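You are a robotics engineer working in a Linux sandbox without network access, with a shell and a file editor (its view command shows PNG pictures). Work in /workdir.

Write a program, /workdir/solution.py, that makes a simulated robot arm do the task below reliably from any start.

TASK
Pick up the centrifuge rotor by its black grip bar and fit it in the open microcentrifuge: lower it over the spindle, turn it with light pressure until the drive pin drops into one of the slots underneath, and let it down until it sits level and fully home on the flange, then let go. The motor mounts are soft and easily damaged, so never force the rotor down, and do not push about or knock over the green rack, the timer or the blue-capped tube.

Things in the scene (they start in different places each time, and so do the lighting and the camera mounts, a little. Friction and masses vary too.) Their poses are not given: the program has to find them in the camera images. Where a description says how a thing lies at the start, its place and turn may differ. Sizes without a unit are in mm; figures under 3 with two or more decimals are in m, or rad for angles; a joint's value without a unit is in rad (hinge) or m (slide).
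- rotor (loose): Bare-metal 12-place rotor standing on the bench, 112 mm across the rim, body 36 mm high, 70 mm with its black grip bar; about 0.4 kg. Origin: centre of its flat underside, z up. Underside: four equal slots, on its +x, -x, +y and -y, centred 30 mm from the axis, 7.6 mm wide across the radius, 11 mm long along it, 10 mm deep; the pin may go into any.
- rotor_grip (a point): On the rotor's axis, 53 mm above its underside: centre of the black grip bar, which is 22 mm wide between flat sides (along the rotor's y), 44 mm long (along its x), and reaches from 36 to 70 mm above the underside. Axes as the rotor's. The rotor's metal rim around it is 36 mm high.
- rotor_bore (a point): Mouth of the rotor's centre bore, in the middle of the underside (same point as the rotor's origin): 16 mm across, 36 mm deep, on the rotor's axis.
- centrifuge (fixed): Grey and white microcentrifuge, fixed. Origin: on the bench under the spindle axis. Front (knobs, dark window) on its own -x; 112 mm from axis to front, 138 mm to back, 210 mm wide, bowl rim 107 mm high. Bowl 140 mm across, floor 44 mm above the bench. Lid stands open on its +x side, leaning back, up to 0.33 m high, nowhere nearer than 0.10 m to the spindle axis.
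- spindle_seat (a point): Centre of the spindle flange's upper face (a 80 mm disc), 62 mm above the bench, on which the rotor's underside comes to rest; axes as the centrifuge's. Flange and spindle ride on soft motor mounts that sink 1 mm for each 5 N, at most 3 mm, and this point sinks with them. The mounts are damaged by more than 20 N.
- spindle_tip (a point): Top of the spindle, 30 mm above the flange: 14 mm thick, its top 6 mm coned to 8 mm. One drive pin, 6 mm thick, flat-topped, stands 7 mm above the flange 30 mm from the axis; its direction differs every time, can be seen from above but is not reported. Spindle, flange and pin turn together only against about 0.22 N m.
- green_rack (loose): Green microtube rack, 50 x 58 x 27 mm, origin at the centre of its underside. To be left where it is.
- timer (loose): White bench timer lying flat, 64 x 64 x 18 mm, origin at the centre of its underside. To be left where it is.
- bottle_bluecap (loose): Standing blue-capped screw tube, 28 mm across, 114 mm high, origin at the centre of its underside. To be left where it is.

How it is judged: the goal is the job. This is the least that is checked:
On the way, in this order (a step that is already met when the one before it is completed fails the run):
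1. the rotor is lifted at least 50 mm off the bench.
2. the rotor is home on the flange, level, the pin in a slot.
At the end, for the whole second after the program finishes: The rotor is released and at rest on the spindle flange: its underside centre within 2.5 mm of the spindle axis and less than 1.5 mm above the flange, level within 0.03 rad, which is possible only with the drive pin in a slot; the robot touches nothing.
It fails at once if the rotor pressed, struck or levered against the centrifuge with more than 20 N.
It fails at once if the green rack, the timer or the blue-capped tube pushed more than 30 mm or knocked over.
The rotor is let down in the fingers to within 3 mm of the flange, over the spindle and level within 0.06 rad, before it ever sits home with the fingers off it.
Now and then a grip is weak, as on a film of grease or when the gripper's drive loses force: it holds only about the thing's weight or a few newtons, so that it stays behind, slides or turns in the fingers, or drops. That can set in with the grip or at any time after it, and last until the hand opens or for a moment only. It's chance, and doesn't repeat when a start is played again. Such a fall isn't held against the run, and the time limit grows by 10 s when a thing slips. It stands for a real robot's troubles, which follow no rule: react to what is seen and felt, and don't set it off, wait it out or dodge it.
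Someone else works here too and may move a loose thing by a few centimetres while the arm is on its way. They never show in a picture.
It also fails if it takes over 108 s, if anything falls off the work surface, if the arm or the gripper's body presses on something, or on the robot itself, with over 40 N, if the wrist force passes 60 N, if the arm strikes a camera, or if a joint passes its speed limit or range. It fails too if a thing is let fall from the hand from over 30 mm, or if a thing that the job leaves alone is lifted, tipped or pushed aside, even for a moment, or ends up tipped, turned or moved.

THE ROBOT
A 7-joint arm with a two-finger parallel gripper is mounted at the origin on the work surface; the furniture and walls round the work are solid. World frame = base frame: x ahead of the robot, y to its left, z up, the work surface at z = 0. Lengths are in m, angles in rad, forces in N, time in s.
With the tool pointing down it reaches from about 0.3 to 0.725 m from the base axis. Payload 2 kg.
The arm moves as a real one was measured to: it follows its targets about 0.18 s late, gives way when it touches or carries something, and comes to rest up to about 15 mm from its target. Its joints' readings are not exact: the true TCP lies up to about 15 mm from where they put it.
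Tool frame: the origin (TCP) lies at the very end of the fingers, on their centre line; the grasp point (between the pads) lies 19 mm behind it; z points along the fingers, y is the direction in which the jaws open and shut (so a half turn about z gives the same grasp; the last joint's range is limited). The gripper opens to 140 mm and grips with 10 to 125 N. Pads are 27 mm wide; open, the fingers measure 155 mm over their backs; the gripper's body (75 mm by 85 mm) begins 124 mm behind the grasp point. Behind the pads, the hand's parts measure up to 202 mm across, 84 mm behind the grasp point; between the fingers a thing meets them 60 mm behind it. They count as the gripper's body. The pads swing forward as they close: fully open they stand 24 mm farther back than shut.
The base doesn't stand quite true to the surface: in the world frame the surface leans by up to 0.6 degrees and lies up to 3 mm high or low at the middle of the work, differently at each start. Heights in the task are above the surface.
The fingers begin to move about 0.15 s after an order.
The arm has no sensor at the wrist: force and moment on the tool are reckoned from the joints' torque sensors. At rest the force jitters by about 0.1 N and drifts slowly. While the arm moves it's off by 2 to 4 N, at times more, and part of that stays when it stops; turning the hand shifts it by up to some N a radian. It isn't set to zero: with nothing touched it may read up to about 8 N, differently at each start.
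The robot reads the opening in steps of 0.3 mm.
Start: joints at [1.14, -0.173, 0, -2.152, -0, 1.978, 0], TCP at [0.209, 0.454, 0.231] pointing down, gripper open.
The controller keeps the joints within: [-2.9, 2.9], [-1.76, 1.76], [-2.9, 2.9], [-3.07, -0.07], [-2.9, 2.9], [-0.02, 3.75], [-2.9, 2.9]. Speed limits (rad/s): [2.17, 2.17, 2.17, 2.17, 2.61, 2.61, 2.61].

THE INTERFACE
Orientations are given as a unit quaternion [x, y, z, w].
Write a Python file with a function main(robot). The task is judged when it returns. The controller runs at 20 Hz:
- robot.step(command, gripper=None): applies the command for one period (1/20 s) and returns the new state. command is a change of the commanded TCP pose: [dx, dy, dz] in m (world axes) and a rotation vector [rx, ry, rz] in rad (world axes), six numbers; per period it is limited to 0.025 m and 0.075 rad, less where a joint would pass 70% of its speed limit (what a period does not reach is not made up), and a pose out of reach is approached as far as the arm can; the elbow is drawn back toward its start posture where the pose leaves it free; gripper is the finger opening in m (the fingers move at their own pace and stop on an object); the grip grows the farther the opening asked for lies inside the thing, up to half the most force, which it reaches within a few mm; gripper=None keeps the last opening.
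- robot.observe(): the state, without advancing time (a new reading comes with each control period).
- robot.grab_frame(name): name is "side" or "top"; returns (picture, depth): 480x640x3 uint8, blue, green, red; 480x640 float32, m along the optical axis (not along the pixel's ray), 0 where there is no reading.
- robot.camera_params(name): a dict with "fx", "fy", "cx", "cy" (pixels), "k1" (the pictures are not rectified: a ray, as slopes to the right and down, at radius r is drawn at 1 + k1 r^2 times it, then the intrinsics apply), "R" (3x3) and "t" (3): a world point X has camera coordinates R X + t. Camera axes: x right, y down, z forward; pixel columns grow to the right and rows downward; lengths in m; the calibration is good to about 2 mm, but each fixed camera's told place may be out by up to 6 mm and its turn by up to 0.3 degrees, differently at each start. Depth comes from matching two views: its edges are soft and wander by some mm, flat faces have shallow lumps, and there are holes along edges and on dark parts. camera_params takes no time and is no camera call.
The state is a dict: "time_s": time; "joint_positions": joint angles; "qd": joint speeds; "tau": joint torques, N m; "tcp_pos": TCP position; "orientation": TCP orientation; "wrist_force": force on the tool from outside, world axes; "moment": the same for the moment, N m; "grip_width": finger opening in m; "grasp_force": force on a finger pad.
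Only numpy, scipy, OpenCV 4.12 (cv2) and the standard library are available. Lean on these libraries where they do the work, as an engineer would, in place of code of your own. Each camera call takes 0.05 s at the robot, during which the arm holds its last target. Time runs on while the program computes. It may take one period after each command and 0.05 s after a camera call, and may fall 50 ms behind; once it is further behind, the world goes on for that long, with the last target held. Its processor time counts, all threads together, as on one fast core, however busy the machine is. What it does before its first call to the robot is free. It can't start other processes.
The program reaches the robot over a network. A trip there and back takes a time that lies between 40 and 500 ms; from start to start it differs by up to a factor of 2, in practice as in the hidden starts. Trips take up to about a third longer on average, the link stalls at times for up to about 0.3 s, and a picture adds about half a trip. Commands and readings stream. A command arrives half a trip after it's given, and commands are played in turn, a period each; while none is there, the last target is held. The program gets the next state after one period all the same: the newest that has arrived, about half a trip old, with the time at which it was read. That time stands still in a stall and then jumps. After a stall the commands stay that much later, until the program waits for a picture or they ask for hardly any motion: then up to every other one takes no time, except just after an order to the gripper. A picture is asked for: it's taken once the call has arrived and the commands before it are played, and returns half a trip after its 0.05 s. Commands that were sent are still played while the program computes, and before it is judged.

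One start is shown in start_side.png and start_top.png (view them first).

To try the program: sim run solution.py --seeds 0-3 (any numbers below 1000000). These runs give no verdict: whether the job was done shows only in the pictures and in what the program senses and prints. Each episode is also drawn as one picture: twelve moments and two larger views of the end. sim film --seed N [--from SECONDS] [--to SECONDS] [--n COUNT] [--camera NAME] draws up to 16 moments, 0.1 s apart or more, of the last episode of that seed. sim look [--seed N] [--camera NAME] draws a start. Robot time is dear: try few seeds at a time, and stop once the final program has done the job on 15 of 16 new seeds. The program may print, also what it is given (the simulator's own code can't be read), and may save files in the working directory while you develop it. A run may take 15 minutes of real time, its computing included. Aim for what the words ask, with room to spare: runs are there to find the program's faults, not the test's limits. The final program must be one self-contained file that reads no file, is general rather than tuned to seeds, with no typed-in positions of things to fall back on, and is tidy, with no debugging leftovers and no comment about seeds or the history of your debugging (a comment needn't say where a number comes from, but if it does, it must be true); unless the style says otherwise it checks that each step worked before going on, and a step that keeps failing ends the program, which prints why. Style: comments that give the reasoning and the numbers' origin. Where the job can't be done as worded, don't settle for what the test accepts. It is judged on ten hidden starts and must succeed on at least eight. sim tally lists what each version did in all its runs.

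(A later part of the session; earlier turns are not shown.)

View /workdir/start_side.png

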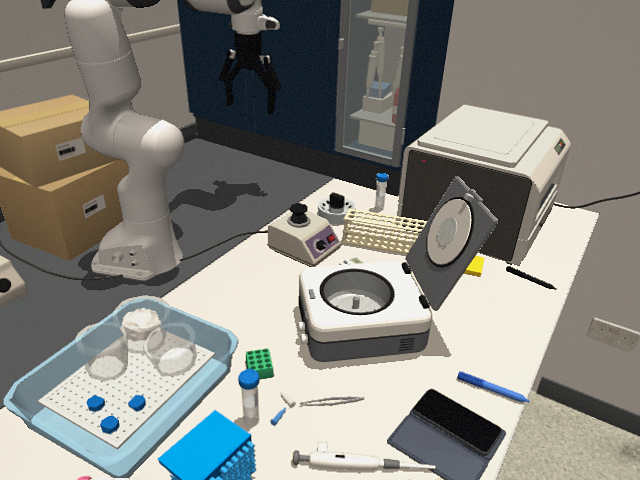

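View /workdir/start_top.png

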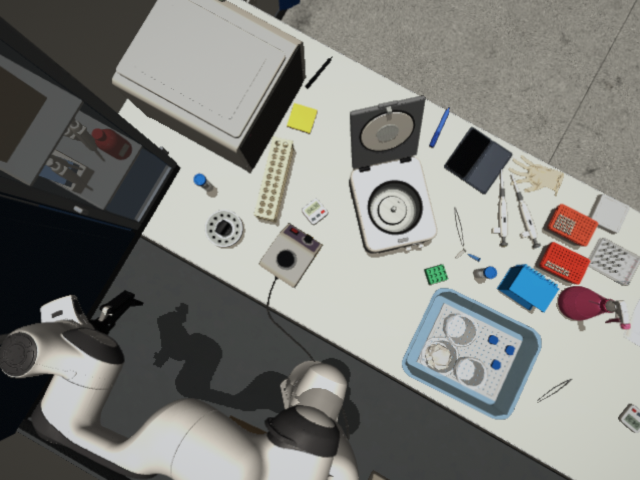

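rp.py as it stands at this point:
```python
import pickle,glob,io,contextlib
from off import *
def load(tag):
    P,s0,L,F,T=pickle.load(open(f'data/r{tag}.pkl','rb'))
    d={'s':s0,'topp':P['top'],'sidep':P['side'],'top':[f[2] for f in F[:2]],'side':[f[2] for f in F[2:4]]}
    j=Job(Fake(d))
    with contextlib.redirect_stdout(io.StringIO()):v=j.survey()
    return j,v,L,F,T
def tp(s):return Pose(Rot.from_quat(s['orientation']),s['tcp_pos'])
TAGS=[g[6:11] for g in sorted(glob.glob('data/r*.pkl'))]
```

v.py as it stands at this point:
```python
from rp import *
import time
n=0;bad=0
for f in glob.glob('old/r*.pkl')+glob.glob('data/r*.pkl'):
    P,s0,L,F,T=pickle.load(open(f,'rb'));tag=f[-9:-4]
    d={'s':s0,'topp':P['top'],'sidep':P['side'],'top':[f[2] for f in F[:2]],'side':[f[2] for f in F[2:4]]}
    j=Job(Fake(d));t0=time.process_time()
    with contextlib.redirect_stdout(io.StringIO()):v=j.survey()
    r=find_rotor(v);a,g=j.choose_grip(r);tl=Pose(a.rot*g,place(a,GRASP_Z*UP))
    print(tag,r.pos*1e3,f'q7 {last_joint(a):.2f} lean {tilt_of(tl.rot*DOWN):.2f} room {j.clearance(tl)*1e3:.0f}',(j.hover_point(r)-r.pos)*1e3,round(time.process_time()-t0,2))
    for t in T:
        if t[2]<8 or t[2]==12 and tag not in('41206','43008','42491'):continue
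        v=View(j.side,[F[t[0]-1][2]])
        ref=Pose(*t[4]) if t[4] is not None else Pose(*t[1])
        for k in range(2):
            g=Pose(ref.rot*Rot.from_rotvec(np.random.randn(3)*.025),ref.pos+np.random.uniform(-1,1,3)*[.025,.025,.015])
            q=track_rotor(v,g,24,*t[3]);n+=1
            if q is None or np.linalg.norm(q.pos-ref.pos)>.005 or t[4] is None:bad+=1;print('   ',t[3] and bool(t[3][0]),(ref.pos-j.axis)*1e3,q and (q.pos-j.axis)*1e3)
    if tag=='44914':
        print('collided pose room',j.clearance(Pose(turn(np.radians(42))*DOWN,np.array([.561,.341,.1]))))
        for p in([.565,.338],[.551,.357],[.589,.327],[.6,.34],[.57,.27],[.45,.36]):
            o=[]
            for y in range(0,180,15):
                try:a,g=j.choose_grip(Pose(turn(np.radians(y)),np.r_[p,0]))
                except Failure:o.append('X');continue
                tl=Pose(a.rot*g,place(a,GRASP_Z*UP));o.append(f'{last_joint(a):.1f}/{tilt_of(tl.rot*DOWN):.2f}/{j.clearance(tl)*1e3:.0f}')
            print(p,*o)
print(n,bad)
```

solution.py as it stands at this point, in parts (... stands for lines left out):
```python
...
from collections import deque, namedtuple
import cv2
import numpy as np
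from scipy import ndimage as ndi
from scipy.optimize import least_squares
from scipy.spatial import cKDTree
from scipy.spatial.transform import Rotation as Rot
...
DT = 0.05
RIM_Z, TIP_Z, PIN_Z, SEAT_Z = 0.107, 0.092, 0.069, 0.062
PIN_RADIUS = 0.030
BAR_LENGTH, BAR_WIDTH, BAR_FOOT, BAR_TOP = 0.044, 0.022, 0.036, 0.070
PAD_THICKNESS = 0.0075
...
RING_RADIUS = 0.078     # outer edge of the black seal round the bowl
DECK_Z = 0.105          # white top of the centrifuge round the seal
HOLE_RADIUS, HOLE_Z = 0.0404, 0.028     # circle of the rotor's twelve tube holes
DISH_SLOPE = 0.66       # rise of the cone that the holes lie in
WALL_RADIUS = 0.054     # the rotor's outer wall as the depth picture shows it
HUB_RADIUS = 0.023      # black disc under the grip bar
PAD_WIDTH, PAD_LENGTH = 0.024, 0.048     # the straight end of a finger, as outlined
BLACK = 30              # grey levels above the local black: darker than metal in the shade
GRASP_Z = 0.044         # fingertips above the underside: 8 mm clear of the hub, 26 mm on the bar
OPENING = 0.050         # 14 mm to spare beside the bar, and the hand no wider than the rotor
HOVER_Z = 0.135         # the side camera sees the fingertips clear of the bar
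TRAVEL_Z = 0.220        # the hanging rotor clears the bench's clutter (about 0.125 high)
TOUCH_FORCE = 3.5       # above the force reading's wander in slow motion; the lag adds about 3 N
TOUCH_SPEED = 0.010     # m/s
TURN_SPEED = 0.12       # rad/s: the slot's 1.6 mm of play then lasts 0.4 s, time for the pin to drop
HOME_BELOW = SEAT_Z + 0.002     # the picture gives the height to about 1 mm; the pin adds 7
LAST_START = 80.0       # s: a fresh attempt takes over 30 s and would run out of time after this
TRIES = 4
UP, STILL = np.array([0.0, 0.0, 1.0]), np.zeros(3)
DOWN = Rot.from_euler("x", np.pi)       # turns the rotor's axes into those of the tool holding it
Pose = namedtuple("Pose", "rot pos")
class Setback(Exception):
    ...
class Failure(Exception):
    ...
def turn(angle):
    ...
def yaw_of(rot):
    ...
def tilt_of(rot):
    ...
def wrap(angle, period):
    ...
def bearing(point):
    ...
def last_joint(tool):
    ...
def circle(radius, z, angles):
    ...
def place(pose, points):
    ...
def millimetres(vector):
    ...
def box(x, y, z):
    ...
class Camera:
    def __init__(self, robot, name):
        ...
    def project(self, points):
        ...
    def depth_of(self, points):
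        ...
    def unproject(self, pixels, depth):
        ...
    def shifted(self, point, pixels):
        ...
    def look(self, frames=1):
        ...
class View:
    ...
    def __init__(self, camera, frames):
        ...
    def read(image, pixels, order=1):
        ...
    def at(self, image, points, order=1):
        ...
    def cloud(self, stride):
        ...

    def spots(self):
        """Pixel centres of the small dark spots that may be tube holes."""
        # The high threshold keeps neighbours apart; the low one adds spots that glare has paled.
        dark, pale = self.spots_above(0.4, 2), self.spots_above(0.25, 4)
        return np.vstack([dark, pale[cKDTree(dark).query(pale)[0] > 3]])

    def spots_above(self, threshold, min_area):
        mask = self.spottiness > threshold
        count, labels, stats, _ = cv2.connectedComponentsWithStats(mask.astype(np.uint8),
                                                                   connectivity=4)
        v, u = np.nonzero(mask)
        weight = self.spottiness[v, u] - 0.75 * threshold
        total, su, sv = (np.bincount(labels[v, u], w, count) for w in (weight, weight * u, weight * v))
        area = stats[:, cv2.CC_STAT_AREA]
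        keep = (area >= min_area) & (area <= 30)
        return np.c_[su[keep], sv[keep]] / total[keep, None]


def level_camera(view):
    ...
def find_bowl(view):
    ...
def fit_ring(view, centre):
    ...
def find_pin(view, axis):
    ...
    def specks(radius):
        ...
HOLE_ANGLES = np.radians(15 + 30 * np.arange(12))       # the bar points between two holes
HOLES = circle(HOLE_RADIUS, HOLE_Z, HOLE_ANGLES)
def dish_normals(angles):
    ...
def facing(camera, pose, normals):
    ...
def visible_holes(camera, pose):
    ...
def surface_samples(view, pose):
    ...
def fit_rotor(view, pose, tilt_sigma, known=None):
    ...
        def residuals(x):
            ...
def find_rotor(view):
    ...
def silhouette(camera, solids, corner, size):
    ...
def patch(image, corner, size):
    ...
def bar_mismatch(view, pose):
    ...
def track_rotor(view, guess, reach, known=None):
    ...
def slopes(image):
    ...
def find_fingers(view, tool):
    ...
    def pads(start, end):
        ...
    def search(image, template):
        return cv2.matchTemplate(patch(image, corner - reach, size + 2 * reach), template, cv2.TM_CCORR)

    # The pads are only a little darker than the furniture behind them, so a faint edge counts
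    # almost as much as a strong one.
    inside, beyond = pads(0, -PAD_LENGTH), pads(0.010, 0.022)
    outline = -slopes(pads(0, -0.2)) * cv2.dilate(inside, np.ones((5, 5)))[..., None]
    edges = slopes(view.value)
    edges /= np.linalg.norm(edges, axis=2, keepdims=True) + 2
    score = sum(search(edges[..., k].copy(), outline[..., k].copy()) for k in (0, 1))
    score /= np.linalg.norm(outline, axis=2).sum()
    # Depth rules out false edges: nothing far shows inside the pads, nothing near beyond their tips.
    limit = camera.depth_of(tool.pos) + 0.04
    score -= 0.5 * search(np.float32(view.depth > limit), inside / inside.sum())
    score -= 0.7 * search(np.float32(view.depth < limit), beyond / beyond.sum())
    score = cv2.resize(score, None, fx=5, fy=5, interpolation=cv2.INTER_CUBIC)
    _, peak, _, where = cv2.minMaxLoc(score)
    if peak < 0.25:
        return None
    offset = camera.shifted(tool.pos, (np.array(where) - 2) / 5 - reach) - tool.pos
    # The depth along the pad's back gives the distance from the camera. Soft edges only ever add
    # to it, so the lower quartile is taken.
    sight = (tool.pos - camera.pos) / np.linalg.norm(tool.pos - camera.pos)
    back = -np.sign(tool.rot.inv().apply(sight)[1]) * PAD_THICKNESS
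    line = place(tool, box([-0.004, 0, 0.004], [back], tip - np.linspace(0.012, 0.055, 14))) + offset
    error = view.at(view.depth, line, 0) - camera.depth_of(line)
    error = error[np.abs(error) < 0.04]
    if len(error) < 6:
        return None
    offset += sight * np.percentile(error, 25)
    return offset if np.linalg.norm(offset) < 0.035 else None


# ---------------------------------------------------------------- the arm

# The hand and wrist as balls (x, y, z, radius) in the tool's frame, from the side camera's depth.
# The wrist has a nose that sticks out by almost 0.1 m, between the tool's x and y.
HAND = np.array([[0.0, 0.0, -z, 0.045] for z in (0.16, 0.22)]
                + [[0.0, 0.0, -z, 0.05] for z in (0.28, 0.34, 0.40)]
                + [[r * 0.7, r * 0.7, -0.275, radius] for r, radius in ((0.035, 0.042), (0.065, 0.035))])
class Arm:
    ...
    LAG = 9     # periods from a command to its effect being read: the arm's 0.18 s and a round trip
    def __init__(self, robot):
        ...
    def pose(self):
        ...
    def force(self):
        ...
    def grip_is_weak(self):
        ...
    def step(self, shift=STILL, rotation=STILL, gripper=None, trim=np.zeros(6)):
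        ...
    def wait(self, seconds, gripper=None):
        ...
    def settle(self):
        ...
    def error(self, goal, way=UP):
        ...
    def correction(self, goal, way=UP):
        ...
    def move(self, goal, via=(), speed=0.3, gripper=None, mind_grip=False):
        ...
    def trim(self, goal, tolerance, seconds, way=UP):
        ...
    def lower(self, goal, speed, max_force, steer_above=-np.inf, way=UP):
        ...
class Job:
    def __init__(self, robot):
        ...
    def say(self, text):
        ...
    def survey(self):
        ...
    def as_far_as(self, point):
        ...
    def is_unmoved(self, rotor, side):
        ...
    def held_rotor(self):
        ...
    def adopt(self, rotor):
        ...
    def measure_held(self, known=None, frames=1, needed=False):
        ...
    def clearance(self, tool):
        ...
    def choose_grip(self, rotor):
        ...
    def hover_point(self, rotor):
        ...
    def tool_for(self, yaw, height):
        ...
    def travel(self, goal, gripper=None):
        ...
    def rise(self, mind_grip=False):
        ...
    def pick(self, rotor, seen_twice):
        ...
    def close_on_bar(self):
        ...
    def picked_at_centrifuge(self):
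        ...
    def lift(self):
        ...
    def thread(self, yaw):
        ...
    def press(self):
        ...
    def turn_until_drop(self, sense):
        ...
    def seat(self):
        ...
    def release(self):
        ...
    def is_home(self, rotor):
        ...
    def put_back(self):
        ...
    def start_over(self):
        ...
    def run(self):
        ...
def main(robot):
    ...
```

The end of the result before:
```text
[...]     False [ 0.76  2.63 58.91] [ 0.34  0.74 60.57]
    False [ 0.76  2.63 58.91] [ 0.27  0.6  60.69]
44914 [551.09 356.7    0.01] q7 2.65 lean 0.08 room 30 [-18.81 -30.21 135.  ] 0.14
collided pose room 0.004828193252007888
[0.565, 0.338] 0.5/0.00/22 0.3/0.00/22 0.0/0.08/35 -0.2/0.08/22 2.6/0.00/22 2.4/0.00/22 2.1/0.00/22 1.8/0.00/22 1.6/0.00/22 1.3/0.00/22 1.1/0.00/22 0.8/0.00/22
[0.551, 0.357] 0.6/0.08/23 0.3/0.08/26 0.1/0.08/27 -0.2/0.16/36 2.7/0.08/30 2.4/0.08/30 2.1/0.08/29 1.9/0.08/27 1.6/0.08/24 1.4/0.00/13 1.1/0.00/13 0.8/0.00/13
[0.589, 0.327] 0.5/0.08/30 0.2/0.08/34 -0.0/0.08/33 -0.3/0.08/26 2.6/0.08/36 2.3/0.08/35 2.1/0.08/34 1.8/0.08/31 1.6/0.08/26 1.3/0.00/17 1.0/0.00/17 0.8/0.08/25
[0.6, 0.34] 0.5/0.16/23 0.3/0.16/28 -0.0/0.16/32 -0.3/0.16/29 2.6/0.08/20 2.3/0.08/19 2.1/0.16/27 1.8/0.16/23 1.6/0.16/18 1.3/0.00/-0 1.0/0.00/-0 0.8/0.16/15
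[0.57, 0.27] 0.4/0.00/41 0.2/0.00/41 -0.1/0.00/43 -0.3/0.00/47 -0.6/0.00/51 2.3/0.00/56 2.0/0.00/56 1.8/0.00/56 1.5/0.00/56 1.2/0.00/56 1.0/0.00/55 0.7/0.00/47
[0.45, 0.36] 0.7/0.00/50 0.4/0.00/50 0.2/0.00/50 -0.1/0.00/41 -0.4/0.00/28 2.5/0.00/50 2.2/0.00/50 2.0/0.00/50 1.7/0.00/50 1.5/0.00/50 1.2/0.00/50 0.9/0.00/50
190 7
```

```bash
cd /workdir; sed -i 's/((0.035, 0.042), (0.065, 0.035))/((0.035, 0.046), (0.065, 0.04))/' solution.py; sed -i 's/^# The hand and wrist as balls (x, y, z, radius) in the tool.s frame, from the side camera.s depth./# The hand and wrist as balls (x, y, z, radius) in the tool'"'"'s frame, sized from the depth pictures./' solution.py; cat > v.py <<'E'
from rp import *
np.random.seed(1)
n=0;bad=0
for f in glob.glob('old/r*.pkl')+glob.glob('data/r*.pkl'):
    P,s0,L,F,T=pickle.load(open(f,'rb'));tag=f[-9:-4]
    d={'s':s0,'topp':P['top'],'sidep':P['side'],'top':[f[2] for f in F[:2]],'side':[f[2] for f in F[2:4]]}
    j=Job(Fake(d))
    with contextlib.redirect_stdout(io.StringIO()):v=j.survey()
    for t in T:
        if t[4] is None or t[4][1][2]<.11 or t[4][1][1]>0:continue
        v=View(j.side,[F[t[0]-1][2]]);ref=Pose(*t[4])
        for k in range(20):
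            rv=np.random.randn(3)*.02;g=Pose(ref.rot*Rot.from_rotvec(rv),ref.pos+np.random.uniform(-1,1,3)*[.025,.03,.015])
            q=track_rotor(v,g,24);n+=1
            if q is None or np.linalg.norm(q.pos-ref.pos)>.003:bad+=1;print(tag,(ref.pos-j.axis)*1e3,q and (q.pos-j.axis)*1e3,rv,(g.pos-ref.pos)*1e3)
print(n,bad)
E
python3 v.py
```

```text
44404 [ -0.33   0.66 117.7 ] [  1.47   1.73 120.06] [-0.01  0.01 -0.01] [ 5.14 28.82 -8.33]
43159 [ -6.39   9.86 151.16] [ -8.35  12.07 152.77] [-0.01  0.03 -0.01] [19.74 12.68  7.74]
43159 [ -6.39   9.86 151.16] [ -8.11  12.05 152.33] [-0.01  0.02  0.04] [ 7.38 23.71  3.02]
43159 [ -6.39   9.86 151.16] None [-0.03  0.02 -0.01] [-17.46  19.58   6.31]
43159 [ -6.39   9.86 151.16] None [-0.01 -0.01  0.  ] [-17.02  22.9   -0.26]
43159 [ -6.39   9.86 151.16] None [-0.03  0.01 -0.01] [12.82 22.12  0.59]
640 6
```

```bash
cd /workdir; cat > v.py <<'E'
from rp import *
import solution as S
P,s0,L,F,T=pickle.load(open('old/r43159.pkl','rb'))
d={'s':s0,'topp':P['top'],'sidep':P['side'],'top':[f[2] for f in F[:2]],'side':[f[2] for f in F[2:4]]}
j=Job(Fake(d));j.survey()
t=[t for t in T if t[4] is not None and t[4][1][2]>.14 and t[4][1][1]<0][0]
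v=View(j.side,[F[t[0]-1][2]]);ref=Pose(*t[4]);g=Pose(ref.rot*Rot.from_rotvec([-.01,-.01,0]),ref.pos+[-.017,.0229,0])
f=S.fit_rotor;K=[]
def ff(view,pose,*a):K.append(pose);r=f(view,pose,*a);print(pose.rot.as_euler('xyz'),(pose.pos-ref.pos)*1e3,r[1],(r[0].pos-ref.pos)*1e3);return r
S.fit_rotor=ff;track_rotor(v,g,24);track_rotor(v,ref,24)
c=np.round(j.side.project(ref.pos+.03*UP)).astype(int)-37
a=cv2.resize(F[t[0]-1][2][0][c[1]:c[1]+75,c[0]:c[0]+75],(750,750),interpolation=0)
for p in v.spots():cv2.circle(a,tuple(((p-c+.5)*10).astype(int)),6,(0,255,0),-1)
for g,col in((K[0],(0,0,255)),(ref,(255,0,0))):
  for p in j.side.project(place(g,visible_holes(j.side,g))):cv2.circle(a,tuple(((p-c+.5)*10).astype(int)),3,col,-1)
cv2.imwrite('pics/h.png',a)
E
python3 v.py
```

View /workdir/pics/h.png

```text
  0.0 s  spindle at (432.8, -177.4) mm, pin at 145 deg
[-0.   -0.01 -0.43] [ -0.54  16.21 -10.92] 4 [ 0.15  0.18 -0.17]
[ 0.01  0.   -0.43] [0.46 0.12 0.17] 4 [ 0.08  0.76 -0.43]
```

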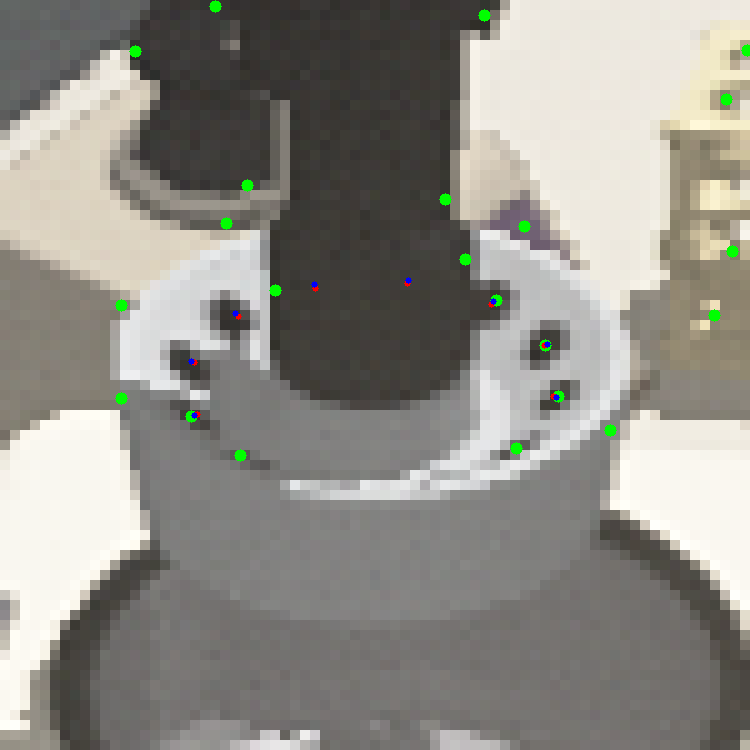

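```bash
cd /workdir; python3 - <<'E'
s=open('solution.py').read()
i=s.index("        # The high threshold keeps");k=s.index("    def spots_above")
s=s[:i]+'''        # A higher threshold adds spots that run into a shadow's edge, a lower one those that glare
        # has paled.
        spots = self.spots_above(0.4, 2)
        for more in (self.spots_above(0.6, 3), self.spots_above(0.25, 4)):
            spots = np.vstack([spots, more[cKDTree(spots).query(more)[0] > 3]])
        return spots

'''+s[k:]
open('solution.py','w').write(s)
E
cat > v.py <<'E'
from rp import *
import collections, solution as S
np.random.seed(1)
n=0;bad=0;H=collections.Counter();f0=S.fit_rotor
def ff(*a):r=f0(*a);H[r[1]]+=1;return r
S.fit_rotor=ff
for f in glob.glob('old/r*.pkl')+glob.glob('data/r*.pkl'):
    P,s0,L,F,T=pickle.load(open(f,'rb'));tag=f[-9:-4]
    d={'s':s0,'topp':P['top'],'sidep':P['side'],'top':[f[2] for f in F[:2]],'side':[f[2] for f in F[2:4]]}
    j=Job(Fake(d))
    with contextlib.redirect_stdout(io.StringIO()):v=j.survey()
    assert abs(find_rotor(v).pos[2])<1e-4
    for t in T:
        if t[4] is None or t[4][1][1]>0:continue
        v=View(j.side,[F[t[0]-1][2]]);ref=Pose(*t[4])
        for k in range(8):
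            rv=np.random.randn(3)*.02;g=Pose(ref.rot*Rot.from_rotvec(rv),ref.pos+np.random.uniform(-1,1,3)*[.025,.03,.015]*(1 if ref.pos[2]>.1 else .3))
            q=track_rotor(v,g,24,*t[3]);n+=1
            if q is None or np.linalg.norm(q.pos-ref.pos)>(.002 if t[3] and t[3][0] else .003 if ref.pos[2]>.1 else .012):bad+=1;print(tag,(ref.pos-j.axis)*1e3,q and (q.pos-j.axis)*1e3,rv,(g.pos-ref.pos)*1e3)
print(n,bad,H)
E
python3 v.py; cat > lean.py <<'E'

_cg=Job.choose_grip
def _c(self,rotor):
    a,g=_cg(self,rotor)
    if abs(self.axis[0]-.4610)<.001:g=Rot.from_euler('y',.16)*DOWN
    tl=Pose(a.rot*g,place(a,GRASP_Z*UP));print('q7',last_joint(a),'lean',tilt_of(tl.rot*DOWN),'room',self.clearance(tl))
    return a,g
Job.choose_grip=_c
E
cat solution.py tail.py lean.py > dev.py; sim run dev.py --seeds 100,211,214 | grep -v drawn
```

```text
744 0 Counter({7: 277, 8: 248, 6: 209, 12: 16, 9: 10, 11: 1})
seed 100: ran (34.83 s, 0.1 s of it while the program computed)
  peaks (forces smoothed over 0.04 s; joint_speed as a share of its limit): {'wrist_N': 6.26, 'joint_speed': 0.4}
  printed:
      0.0 s  spindle at (461.0, -208.8) mm, pin at 159 deg
      0.0 s  rotor at (453.7, 228.0, -0.0) mm, leaning 0.00 rad
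    q7 1.572454086999258 lean 0.16020775643603768 room 0.12935786005852706
      4.8 s  fingers (-13.4, -5.5, -3.3) mm from their reading
     10.7 s  closed to 19.1 mm with 64 N
     16.8 s  rotor (-2.8, 27.8, 144.8) mm from the spindle's foot, leaning 0.035 rad
     19.3 s  rotor (-0.4, 0.3, 117.7) mm from the spindle's foot, leaning 0.005 rad
     26.6 s  rotor (-0.2, 2.0, 66.2) mm from the spindle's foot, leaning 0.011 rad
     27.3 s  rotor (-0.3, 0.1, 67.4) mm from the spindle's foot, leaning 0.009 rad
     28.9 s  the rotor sinks
     29.9 s  rotor (-0.3, 0.1, 60.4) mm from the spindle's foot, leaning 0.018 rad
     32.8 s  the rotor is home and released, (-0.0, 0.1, 60.8) mm from the spindle's foot, leaning 0.014 rad
    tag 43439
seed 211: ran (44.89 s, 0.1 s of it while the program computed)
  peaks (forces smoothed over 0.04 s; joint_speed as a share of its limit): {'wrist_N': 5.72, 'joint_speed': 0.4}; upsets: ['rotor was moved 22 mm at 3.3 s']
  printed:
      0.0 s  spindle at (551.8, -249.8) mm, pin at 202 deg
      0.0 s  rotor at (553.2, 277.7, -0.0) mm, leaning 0.00 rad
    q7 -0.4326180363086012 lean 0.00025648972386434123 room 0.05522834769627174
      5.2 s  fingers (-10.5, 3.5, -4.7) mm from their reading
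      5.2 s  the rotor is no longer where it was seen
      9.8 s  rotor at (573.8, 286.3, -0.0) mm, leaning 0.00 rad
    q7 -0.4337373958788526 lean 0.000341398061908575 room 0.04288460718408612
     14.3 s  fingers (-10.1, 6.8, -5.0) mm from their reading
     21.2 s  closed to 19.1 mm with 64 N
     27.7 s  rotor (2.9, 5.0, 145.5) mm from the spindle's foot, leaning 0.009 rad
     29.9 s  rotor (5.7, 2.3, 119.5) mm from the spindle's foot, leaning 0.011 rad
     39.3 s  rotor (-0.1, 0.3, 60.9) mm from the spindle's foot, leaning 0.011 rad
     40.0 s  rotor (-0.1, 0.0, 61.2) mm from the spindle's foot, leaning 0.018 rad
     42.9 s  the rotor is home and released, (-0.2, 0.1, 61.7) mm from the spindle's foot, leaning 0.006 rad
    tag 43991
seed 214: ran (47.97 s, 0.11 s of it while the program computed)
  peaks (forces smoothed over 0.04 s; joint_speed as a share of its limit): {'wrist_N': 6.96, 'joint_speed': 0.47}; upsets: ['rotor was moved 24 mm at 2.7 s']
  printed:
      0.0 s  spindle at (394.6, -225.2) mm, pin at 38 deg
      0.0 s  rotor at (551.1, 356.7, 0.0) mm, leaning 0.00 rad
    q7 2.653690407503479 lean 0.07941864035311764 room 0.030265917735330425
      4.5 s  fingers (-13.8, -0.3, -6.2) mm from their reading
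      4.5 s  the rotor is no longer where it was seen
      9.1 s  rotor at (565.1, 337.9, 0.0) mm, leaning 0.00 rad
    q7 2.615969361600138 lean 0.00042223115770563047 room 0.021755317634275642
     13.2 s  fingers (-13.2, 4.1, -8.9) mm from their reading
     21.1 s  closed to 19.4 mm with 64 N
     27.7 s  rotor (-4.7, 31.6, 150.6) mm from the spindle's foot, leaning 0.034 rad
     30.4 s  rotor (4.9, -6.3, 122.1) mm from the spindle's foot, leaning 0.013 rad
     38.6 s  rotor (0.1, 2.4, 65.5) mm from the spindle's foot, leaning 0.011 rad
     39.3 s  rotor (0.2, 0.1, 67.1) mm from the spindle's foot, leaning 0.005 rad
     41.2 s  the rotor sinks
     43.1 s  rotor (0.6, 0.1, 60.6) mm from the spindle's foot, leaning 0.009 rad
     46.1 s  the rotor is home and released, (0.2, 0.1, 60.9) mm from the spindle's foot, leaning 0.010 rad
    tag 44914
3 run
```

```bash
cd /workdir; awk 'length>105{print FILENAME": "FNR}' solution.py; sim run solution.py --seeds 300-315 > final2.log; grep -v -e drawn -e "spindle at" -e "fingers (" -e "sinks" -e printed final2.log | awk '!/ s  rotor \(/' ; sim tally | tail -4
```

```text
seed 300: ran (59.94 s, 0.13 s of it while the program computed)
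  peaks (forces smoothed over 0.04 s; joint_speed as a share of its limit): {'wrist_N': 8.29, 'joint_speed': 0.29}; upsets: ['rotor was moved 15 mm at 2.7 s']
      0.0 s  rotor at (421.6, 252.2, -0.0) mm, leaning 0.00 rad
      4.3 s  the rotor is no longer where it was seen
      8.7 s  rotor at (408.1, 245.8, -0.0) mm, leaning 0.00 rad
     17.9 s  closed to 19.4 mm with 65 N
     18.2 s  the grip went weak
     25.6 s  rotor at (408.4, 246.6, -0.0) mm, leaning 0.00 rad
     34.4 s  closed to 19.1 mm with 65 N
     58.1 s  the rotor is home and released, (0.7, -0.0, 61.5) mm from the spindle's foot, leaning 0.000 rad
seed 301: ran (47.01 s, 0.12 s of it while the program computed)
  peaks (forces smoothed over 0.04 s; joint_speed as a share of its limit): {'wrist_N': 5.61, 'joint_speed': 0.54}; upsets: ['rotor was moved 23 mm at 2.6 s']
      0.0 s  rotor at (492.9, 325.5, -0.0) mm, leaning 0.00 rad
      4.5 s  the rotor is no longer where it was seen
      8.8 s  rotor at (512.4, 337.5, -0.1) mm, leaning 0.00 rad
     19.6 s  closed to 19.4 mm with 64 N
     45.1 s  the rotor is home and released, (-0.6, 0.0, 61.9) mm from the spindle's foot, leaning 0.008 rad
seed 302: ran (44.26 s, 0.13 s of it while the program computed)
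  peaks (forces smoothed over 0.04 s; joint_speed as a share of its limit): {'wrist_N': 7.54, 'joint_speed': 0.54}; upsets: ['rotor was moved 35 mm at 2.6 s']
      0.0 s  rotor at (532.8, 275.6, -0.0) mm, leaning 0.00 rad
      4.6 s  the rotor is no longer where it was seen
      9.1 s  rotor at (500.4, 287.7, -0.0) mm, leaning 0.00 rad
     19.8 s  closed to 19.1 mm with 64 N
     42.4 s  the rotor is home and released, (0.3, -0.0, 61.3) mm from the spindle's foot, leaning 0.011 rad
seed 303: ran (37.05 s, 0.09 s of it while the program computed)
  peaks (forces smoothed over 0.04 s; joint_speed as a share of its limit): {'wrist_N': 6.82, 'joint_speed': 0.56}
      0.0 s  rotor at (497.9, 238.0, -0.0) mm, leaning 0.00 rad
     10.7 s  closed to 19.4 mm with 64 N
     35.2 s  the rotor is home and released, (0.2, 0.0, 61.4) mm from the spindle's foot, leaning 0.009 rad
seed 304: ran (37.51 s, 0.12 s of it while the program computed)
  peaks (forces smoothed over 0.04 s; joint_speed as a share of its limit): {'wrist_N': 6.95, 'joint_speed': 0.55}
      0.0 s  rotor at (422.7, 221.8, 0.0) mm, leaning 0.00 rad
     12.2 s  closed to 19.4 mm with 64 N
     35.5 s  the rotor is home and released, (0.5, 0.0, 61.6) mm from the spindle's foot, leaning 0.009 rad
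seed 305: ran (43.63 s, 0.12 s of it while the program computed)
  peaks (forces smoothed over 0.04 s; joint_speed as a share of its limit): {'wrist_N': 5.22, 'joint_speed': 0.39}; upsets: ['rotor was moved 32 mm at 2.2 s']
      0.0 s  rotor at (501.9, 266.3, -0.0) mm, leaning 0.00 rad
      4.3 s  the rotor is no longer where it was seen
      8.7 s  rotor at (489.2, 295.5, -0.0) mm, leaning 0.00 rad
     18.5 s  closed to 19.4 mm with 65 N
     41.8 s  the rotor is home and released, (0.4, -0.1, 61.0) mm from the spindle's foot, leaning 0.006 rad
seed 306: ran (47.2 s, 0.12 s of it while the program computed)
  peaks (forces smoothed over 0.04 s; joint_speed as a share of its limit): {'wrist_N': 7.3, 'joint_speed': 0.6}; upsets: ['rotor was moved 31 mm at 2.6 s']
      0.0 s  rotor at (491.1, 251.6, -0.0) mm, leaning 0.00 rad
      5.0 s  the rotor is no longer where it was seen
      9.6 s  rotor at (462.5, 240.5, -0.0) mm, leaning 0.00 rad
     21.1 s  closed to 19.7 mm with 65 N
     45.1 s  the rotor is home and released, (0.2, 0.0, 61.6) mm from the spindle's foot, leaning 0.009 rad
seed 307: ran (34.58 s, 0.13 s of it while the program computed)
  peaks (forces smoothed over 0.04 s; joint_speed as a share of its limit): {'wrist_N': 5.32, 'joint_speed': 0.4}
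      0.0 s  rotor at (445.4, 258.1, -0.0) mm, leaning 0.00 rad
      9.4 s  closed to 19.1 mm with 64 N
     32.8 s  the rotor is home and released, (0.1, 0.0, 61.2) mm from the spindle's foot, leaning 0.017 rad
seed 308: ran (42.23 s, 0.1 s of it while the program computed)
  peaks (forces smoothed over 0.04 s; joint_speed as a share of its limit): {'wrist_N': 4.91, 'joint_speed': 0.42}; upsets: ['rotor was moved 21 mm at 2.4 s']
      0.0 s  rotor at (450.5, 312.6, 0.0) mm, leaning 0.00 rad
      4.5 s  the rotor is no longer where it was seen
      8.7 s  rotor at (460.2, 293.5, -0.0) mm, leaning 0.00 rad
     18.0 s  closed to 19.4 mm with 65 N
     40.3 s  the rotor is home and released, (-0.2, 0.1, 61.6) mm from the spindle's foot, leaning 0.009 rad
seed 309: ran (37.63 s, 0.12 s of it while the program computed)
  peaks (forces smoothed over 0.04 s; joint_speed as a share of its limit): {'wrist_N': 9.46, 'joint_speed': 0.61}
      0.0 s  rotor at (542.8, 352.2, 0.0) mm, leaning 0.00 rad
     11.3 s  closed to 19.4 mm with 64 N
     35.6 s  the rotor is home and released, (-0.4, 0.0, 61.6) mm from the spindle's foot, leaning 0.012 rad
seed 310: ran (38.64 s, 0.12 s of it while the program computed)
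  peaks (forces smoothed over 0.04 s; joint_speed as a share of its limit): {'wrist_N': 7.98, 'joint_speed': 0.42}
      0.0 s  rotor at (429.8, 273.5, 0.0) mm, leaning 0.00 rad
     11.5 s  closed to 19.4 mm with 65 N
     36.5 s  the rotor is home and released, (-0.2, 0.0, 61.3) mm from the spindle's foot, leaning 0.008 rad
seed 311: ran (37.02 s, 0.14 s of it while the program computed)
  peaks (forces smoothed over 0.04 s; joint_speed as a share of its limit): {'wrist_N': 8.94, 'joint_speed': 0.39}
      0.0 s  rotor at (526.9, 300.7, -0.0) mm, leaning 0.00 rad
     11.2 s  closed to 19.4 mm with 64 N
     35.1 s  the rotor is home and released, (-0.7, 0.1, 61.7) mm from the spindle's foot, leaning 0.010 rad
seed 312: ran (47.78 s, 0.12 s of it while the program computed)
  peaks (forces smoothed over 0.04 s; joint_speed as a share of its limit): {'wrist_N': 5.38, 'joint_speed': 0.37}; upsets: ['rotor was moved 31 mm at 3.4 s']
      0.0 s  rotor at (539.5, 343.3, -0.0) mm, leaning 0.00 rad
      5.3 s  the rotor is no longer where it was seen
      9.8 s  rotor at (508.8, 347.4, -0.0) mm, leaning 0.00 rad
     20.6 s  closed to 19.4 mm with 65 N
     45.7 s  the rotor is home and released, (-0.3, 0.1, 61.8) mm from the spindle's foot, leaning 0.007 rad
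seed 313: ran (43.38 s, 0.08 s of it while the program computed)
  peaks (forces smoothed over 0.04 s; joint_speed as a share of its limit): {'wrist_N': 9.27, 'joint_speed': 0.39}; upsets: ['rotor was moved 16 mm at 2.3 s']
      0.0 s  rotor at (449.3, 344.0, 0.0) mm, leaning 0.00 rad
      4.6 s  the rotor is no longer where it was seen
      8.9 s  rotor at (437.5, 333.1, 0.0) mm, leaning 0.00 rad
     18.7 s  closed to 19.7 mm with 64 N
     41.4 s  the rotor is home and released, (0.5, -0.1, 61.4) mm from the spindle's foot, leaning 0.006 rad
seed 314: ran (44.98 s, 0.12 s of it while the program computed)
  peaks (forces smoothed over 0.04 s; joint_speed as a share of its limit): {'wrist_N': 7.85, 'joint_speed': 0.38}; upsets: ['rotor was moved 18 mm at 2.7 s']
      0.0 s  rotor at (459.8, 288.1, 0.0) mm, leaning 0.00 rad
      4.5 s  the rotor is no longer where it was seen
      8.9 s  rotor at (461.4, 306.6, 0.0) mm, leaning 0.00 rad
     19.5 s  closed to 19.7 mm with 65 N
     43.0 s  the rotor is home and released, (0.2, 0.0, 61.4) mm from the spindle's foot, leaning 0.008 rad
seed 315: ran (40.82 s, 0.12 s of it while the program computed)
  peaks (forces smoothed over 0.04 s; joint_speed as a share of its limit): {'wrist_N': 6.35, 'joint_speed': 0.57}
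      0.0 s  rotor at (564.3, 293.8, -0.0) mm, leaning 0.00 rad
     13.4 s  closed to 19.4 mm with 64 N
     38.6 s  the rotor is home and released, (-0.3, 0.0, 61.1) mm from the spindle's foot, leaning 0.009 rad
16 run
version 10, solution.py: 16 runs, on seeds 200-215; peak wrist force 41 N, highest fall 0 mm, largest shift of a thing to be left alone 0 mm
version 11, dev.py: 2 runs, on seeds 211,214; peak wrist force 32 N, highest fall 0 mm, largest shift of a thing to be left alone 0 mm
version 12, dev.py: 3 runs, on seeds 100,211,214; peak wrist force 7 N, highest fall 0 mm, largest shift of a thing to be left alone 0 mm
version 13, solution.py as it stands: 16 runs, on seeds 300-315; peak wrist force 10 N, highest fall 0 mm, largest shift of a thing to be left alone 0 mm
```

```bash
cd /workdir; python3 - <<'E'
import cv2,numpy as np,glob
o=[cv2.resize(cv2.imread(glob.glob(f'pics/film_*_{k}.png')[0])[675+130:675+400,800:1140],None,fx=1.4,fy=1.4) for k in range(300,316)]
cv2.imwrite('pics/h.png',np.vstack([np.hstack(o[i:i+4]) for i in range(0,16,4)]))
E
sim tally; grep -c "sinks" final2.log; grep -c -e "missed" -e "not clear" final2.log; grep -n -i -e seed -e "open(" -e debug solution.py; rm -f dev.py v1_solution.bak
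```

View /workdir/pics/h.png

```text
versions 1-1: 6 runs
version 2, exp1.py: 1 runs, on seeds 0; peak wrist force 21 N, highest fall 0 mm, largest shift of a thing to be left alone 0 mm
version 3, dev.py: 2 runs, on seeds 1-2; peak wrist force 6 N, highest fall 0 mm, largest shift of a thing to be left alone 0 mm
version 4, dev.py: 3 runs, on seeds 1-3; peak wrist force 7 N, highest fall 0 mm, largest shift of a thing to be left alone 0 mm
version 5, dev.py: 8 runs, on seeds 4-11; peak wrist force 8 N, highest fall 0 mm, largest shift of a thing to be left alone 0 mm
version 6, dev.py: 6 runs, on seeds 4,7-11; peak wrist force 12 N, highest fall 0 mm, largest shift of a thing to be left alone 0 mm
version 7, dev.py: 5 runs, on seeds 4-7,10; peak wrist force 8 N, highest fall 57 mm, largest shift of a thing to be left alone 1 mm
version 8, dev.py: 3 runs, on seeds 4,7,10; peak wrist force 8 N, highest fall 114 mm, largest shift of a thing to be left alone 0 mm
version 9, dev.py: 4 runs, on seeds 100-103; peak wrist force 7 N, highest fall 0 mm, largest shift of a thing to be left alone 0 mm
version 10, solution.py: 16 runs, on seeds 200-215; peak wrist force 41 N, highest fall 0 mm, largest shift of a thing to be left alone 0 mm
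version 11, dev.py: 2 runs, on seeds 211,214; peak wrist force 32 N, highest fall 0 mm, largest shift of a thing to be left alone 0 mm
version 12, dev.py: 3 runs, on seeds 100,211,214; peak wrist force 7 N, highest fall 0 mm, largest shift of a thing to be left alone 0 mm
version 13, solution.py as it stands: 16 runs, on seeds 300-315; peak wrist force 10 N, highest fall 0 mm, largest shift of a thing to be left alone 0 mm
16
0
```

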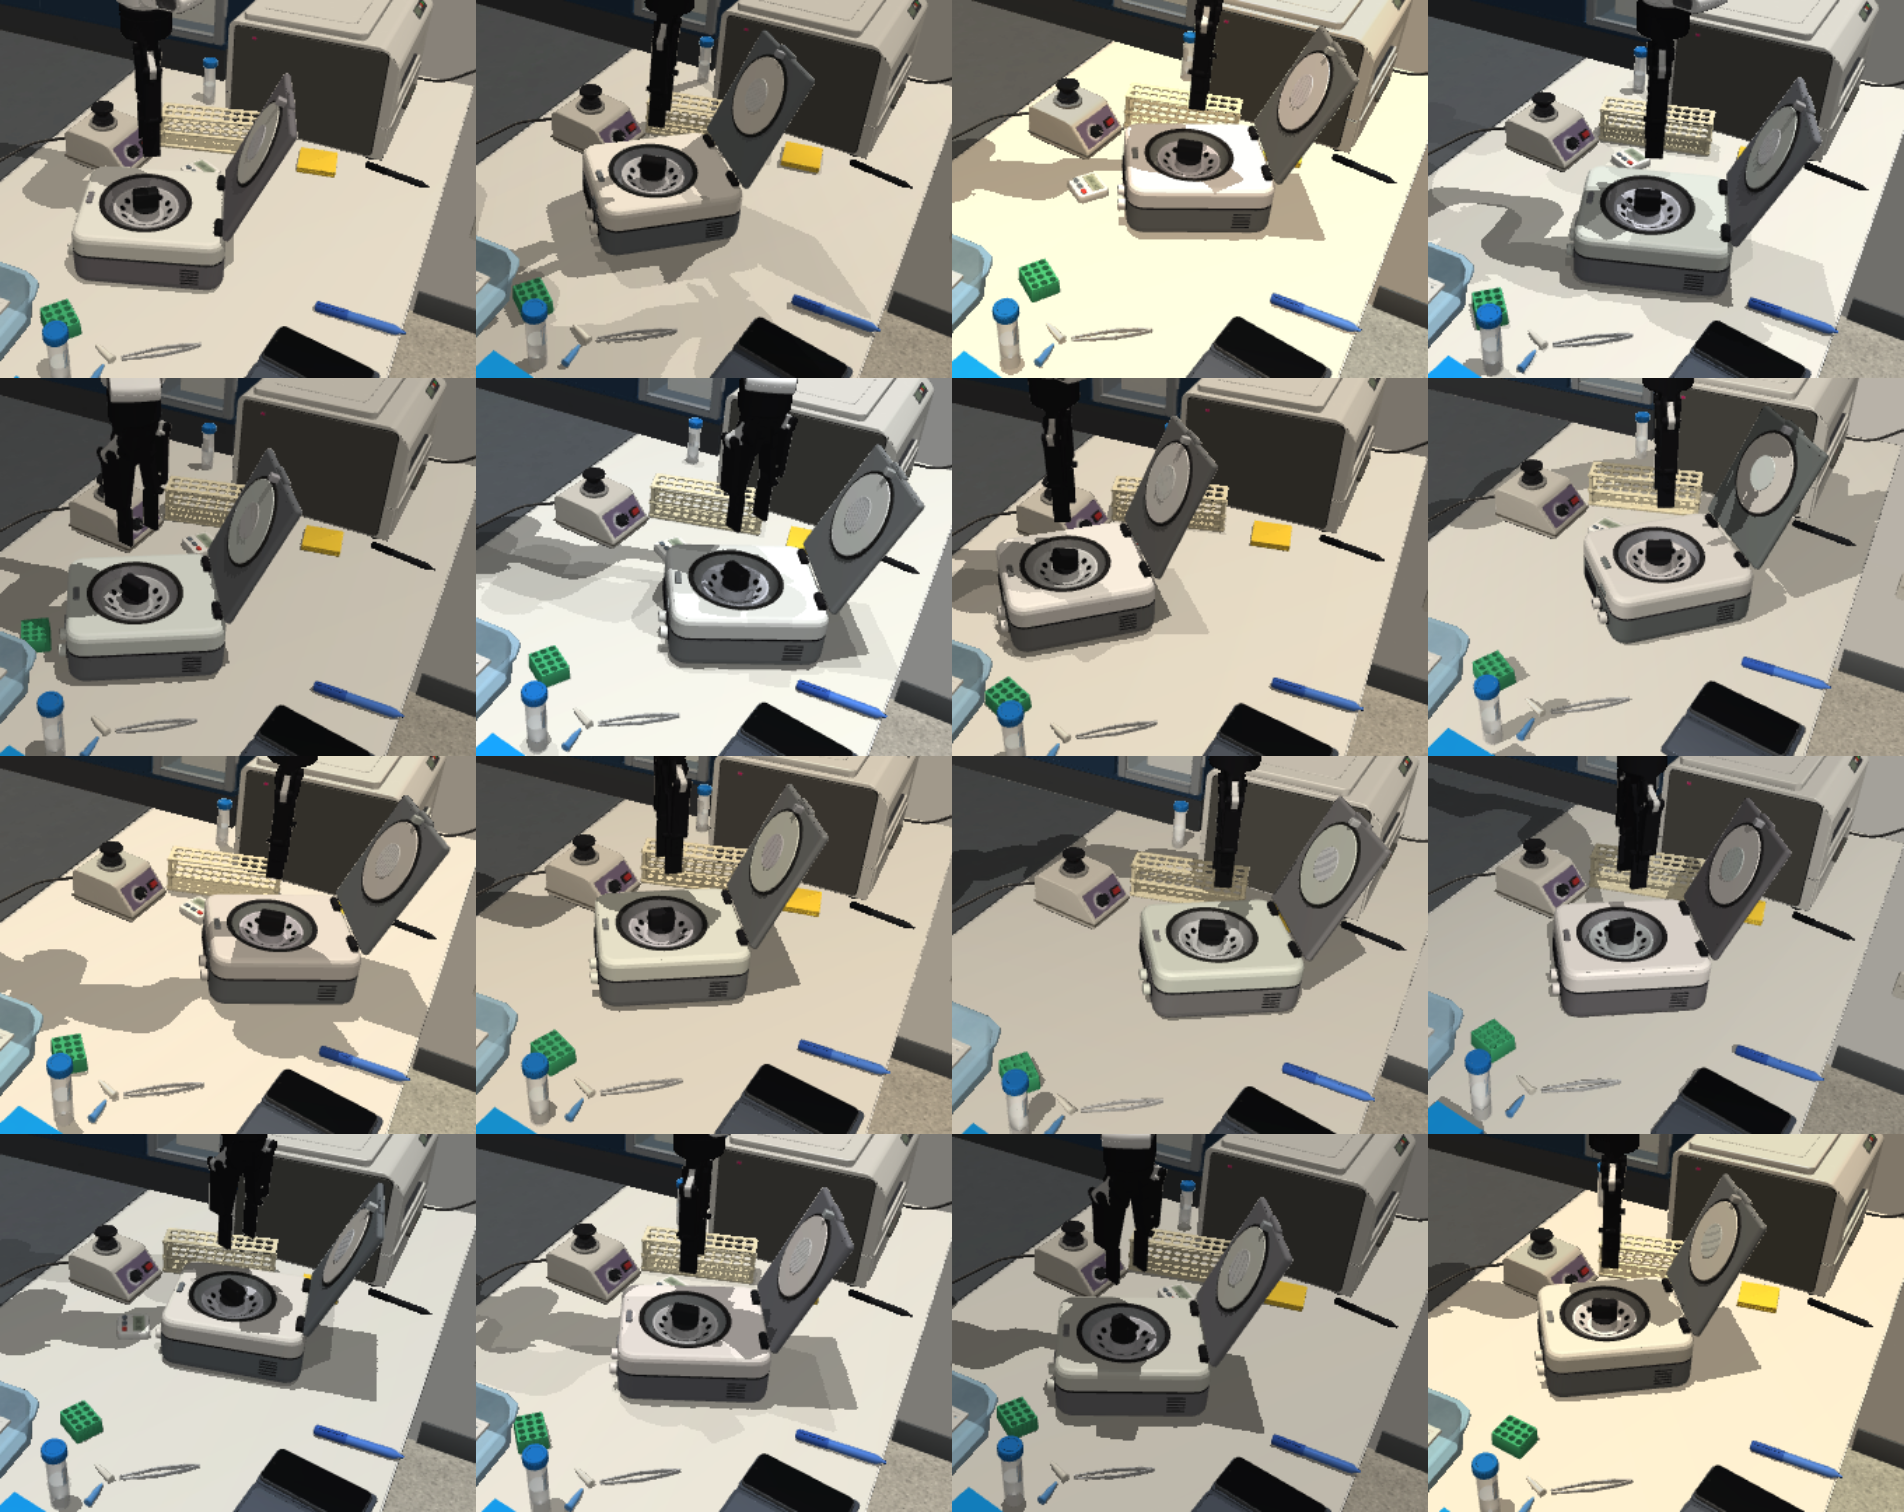

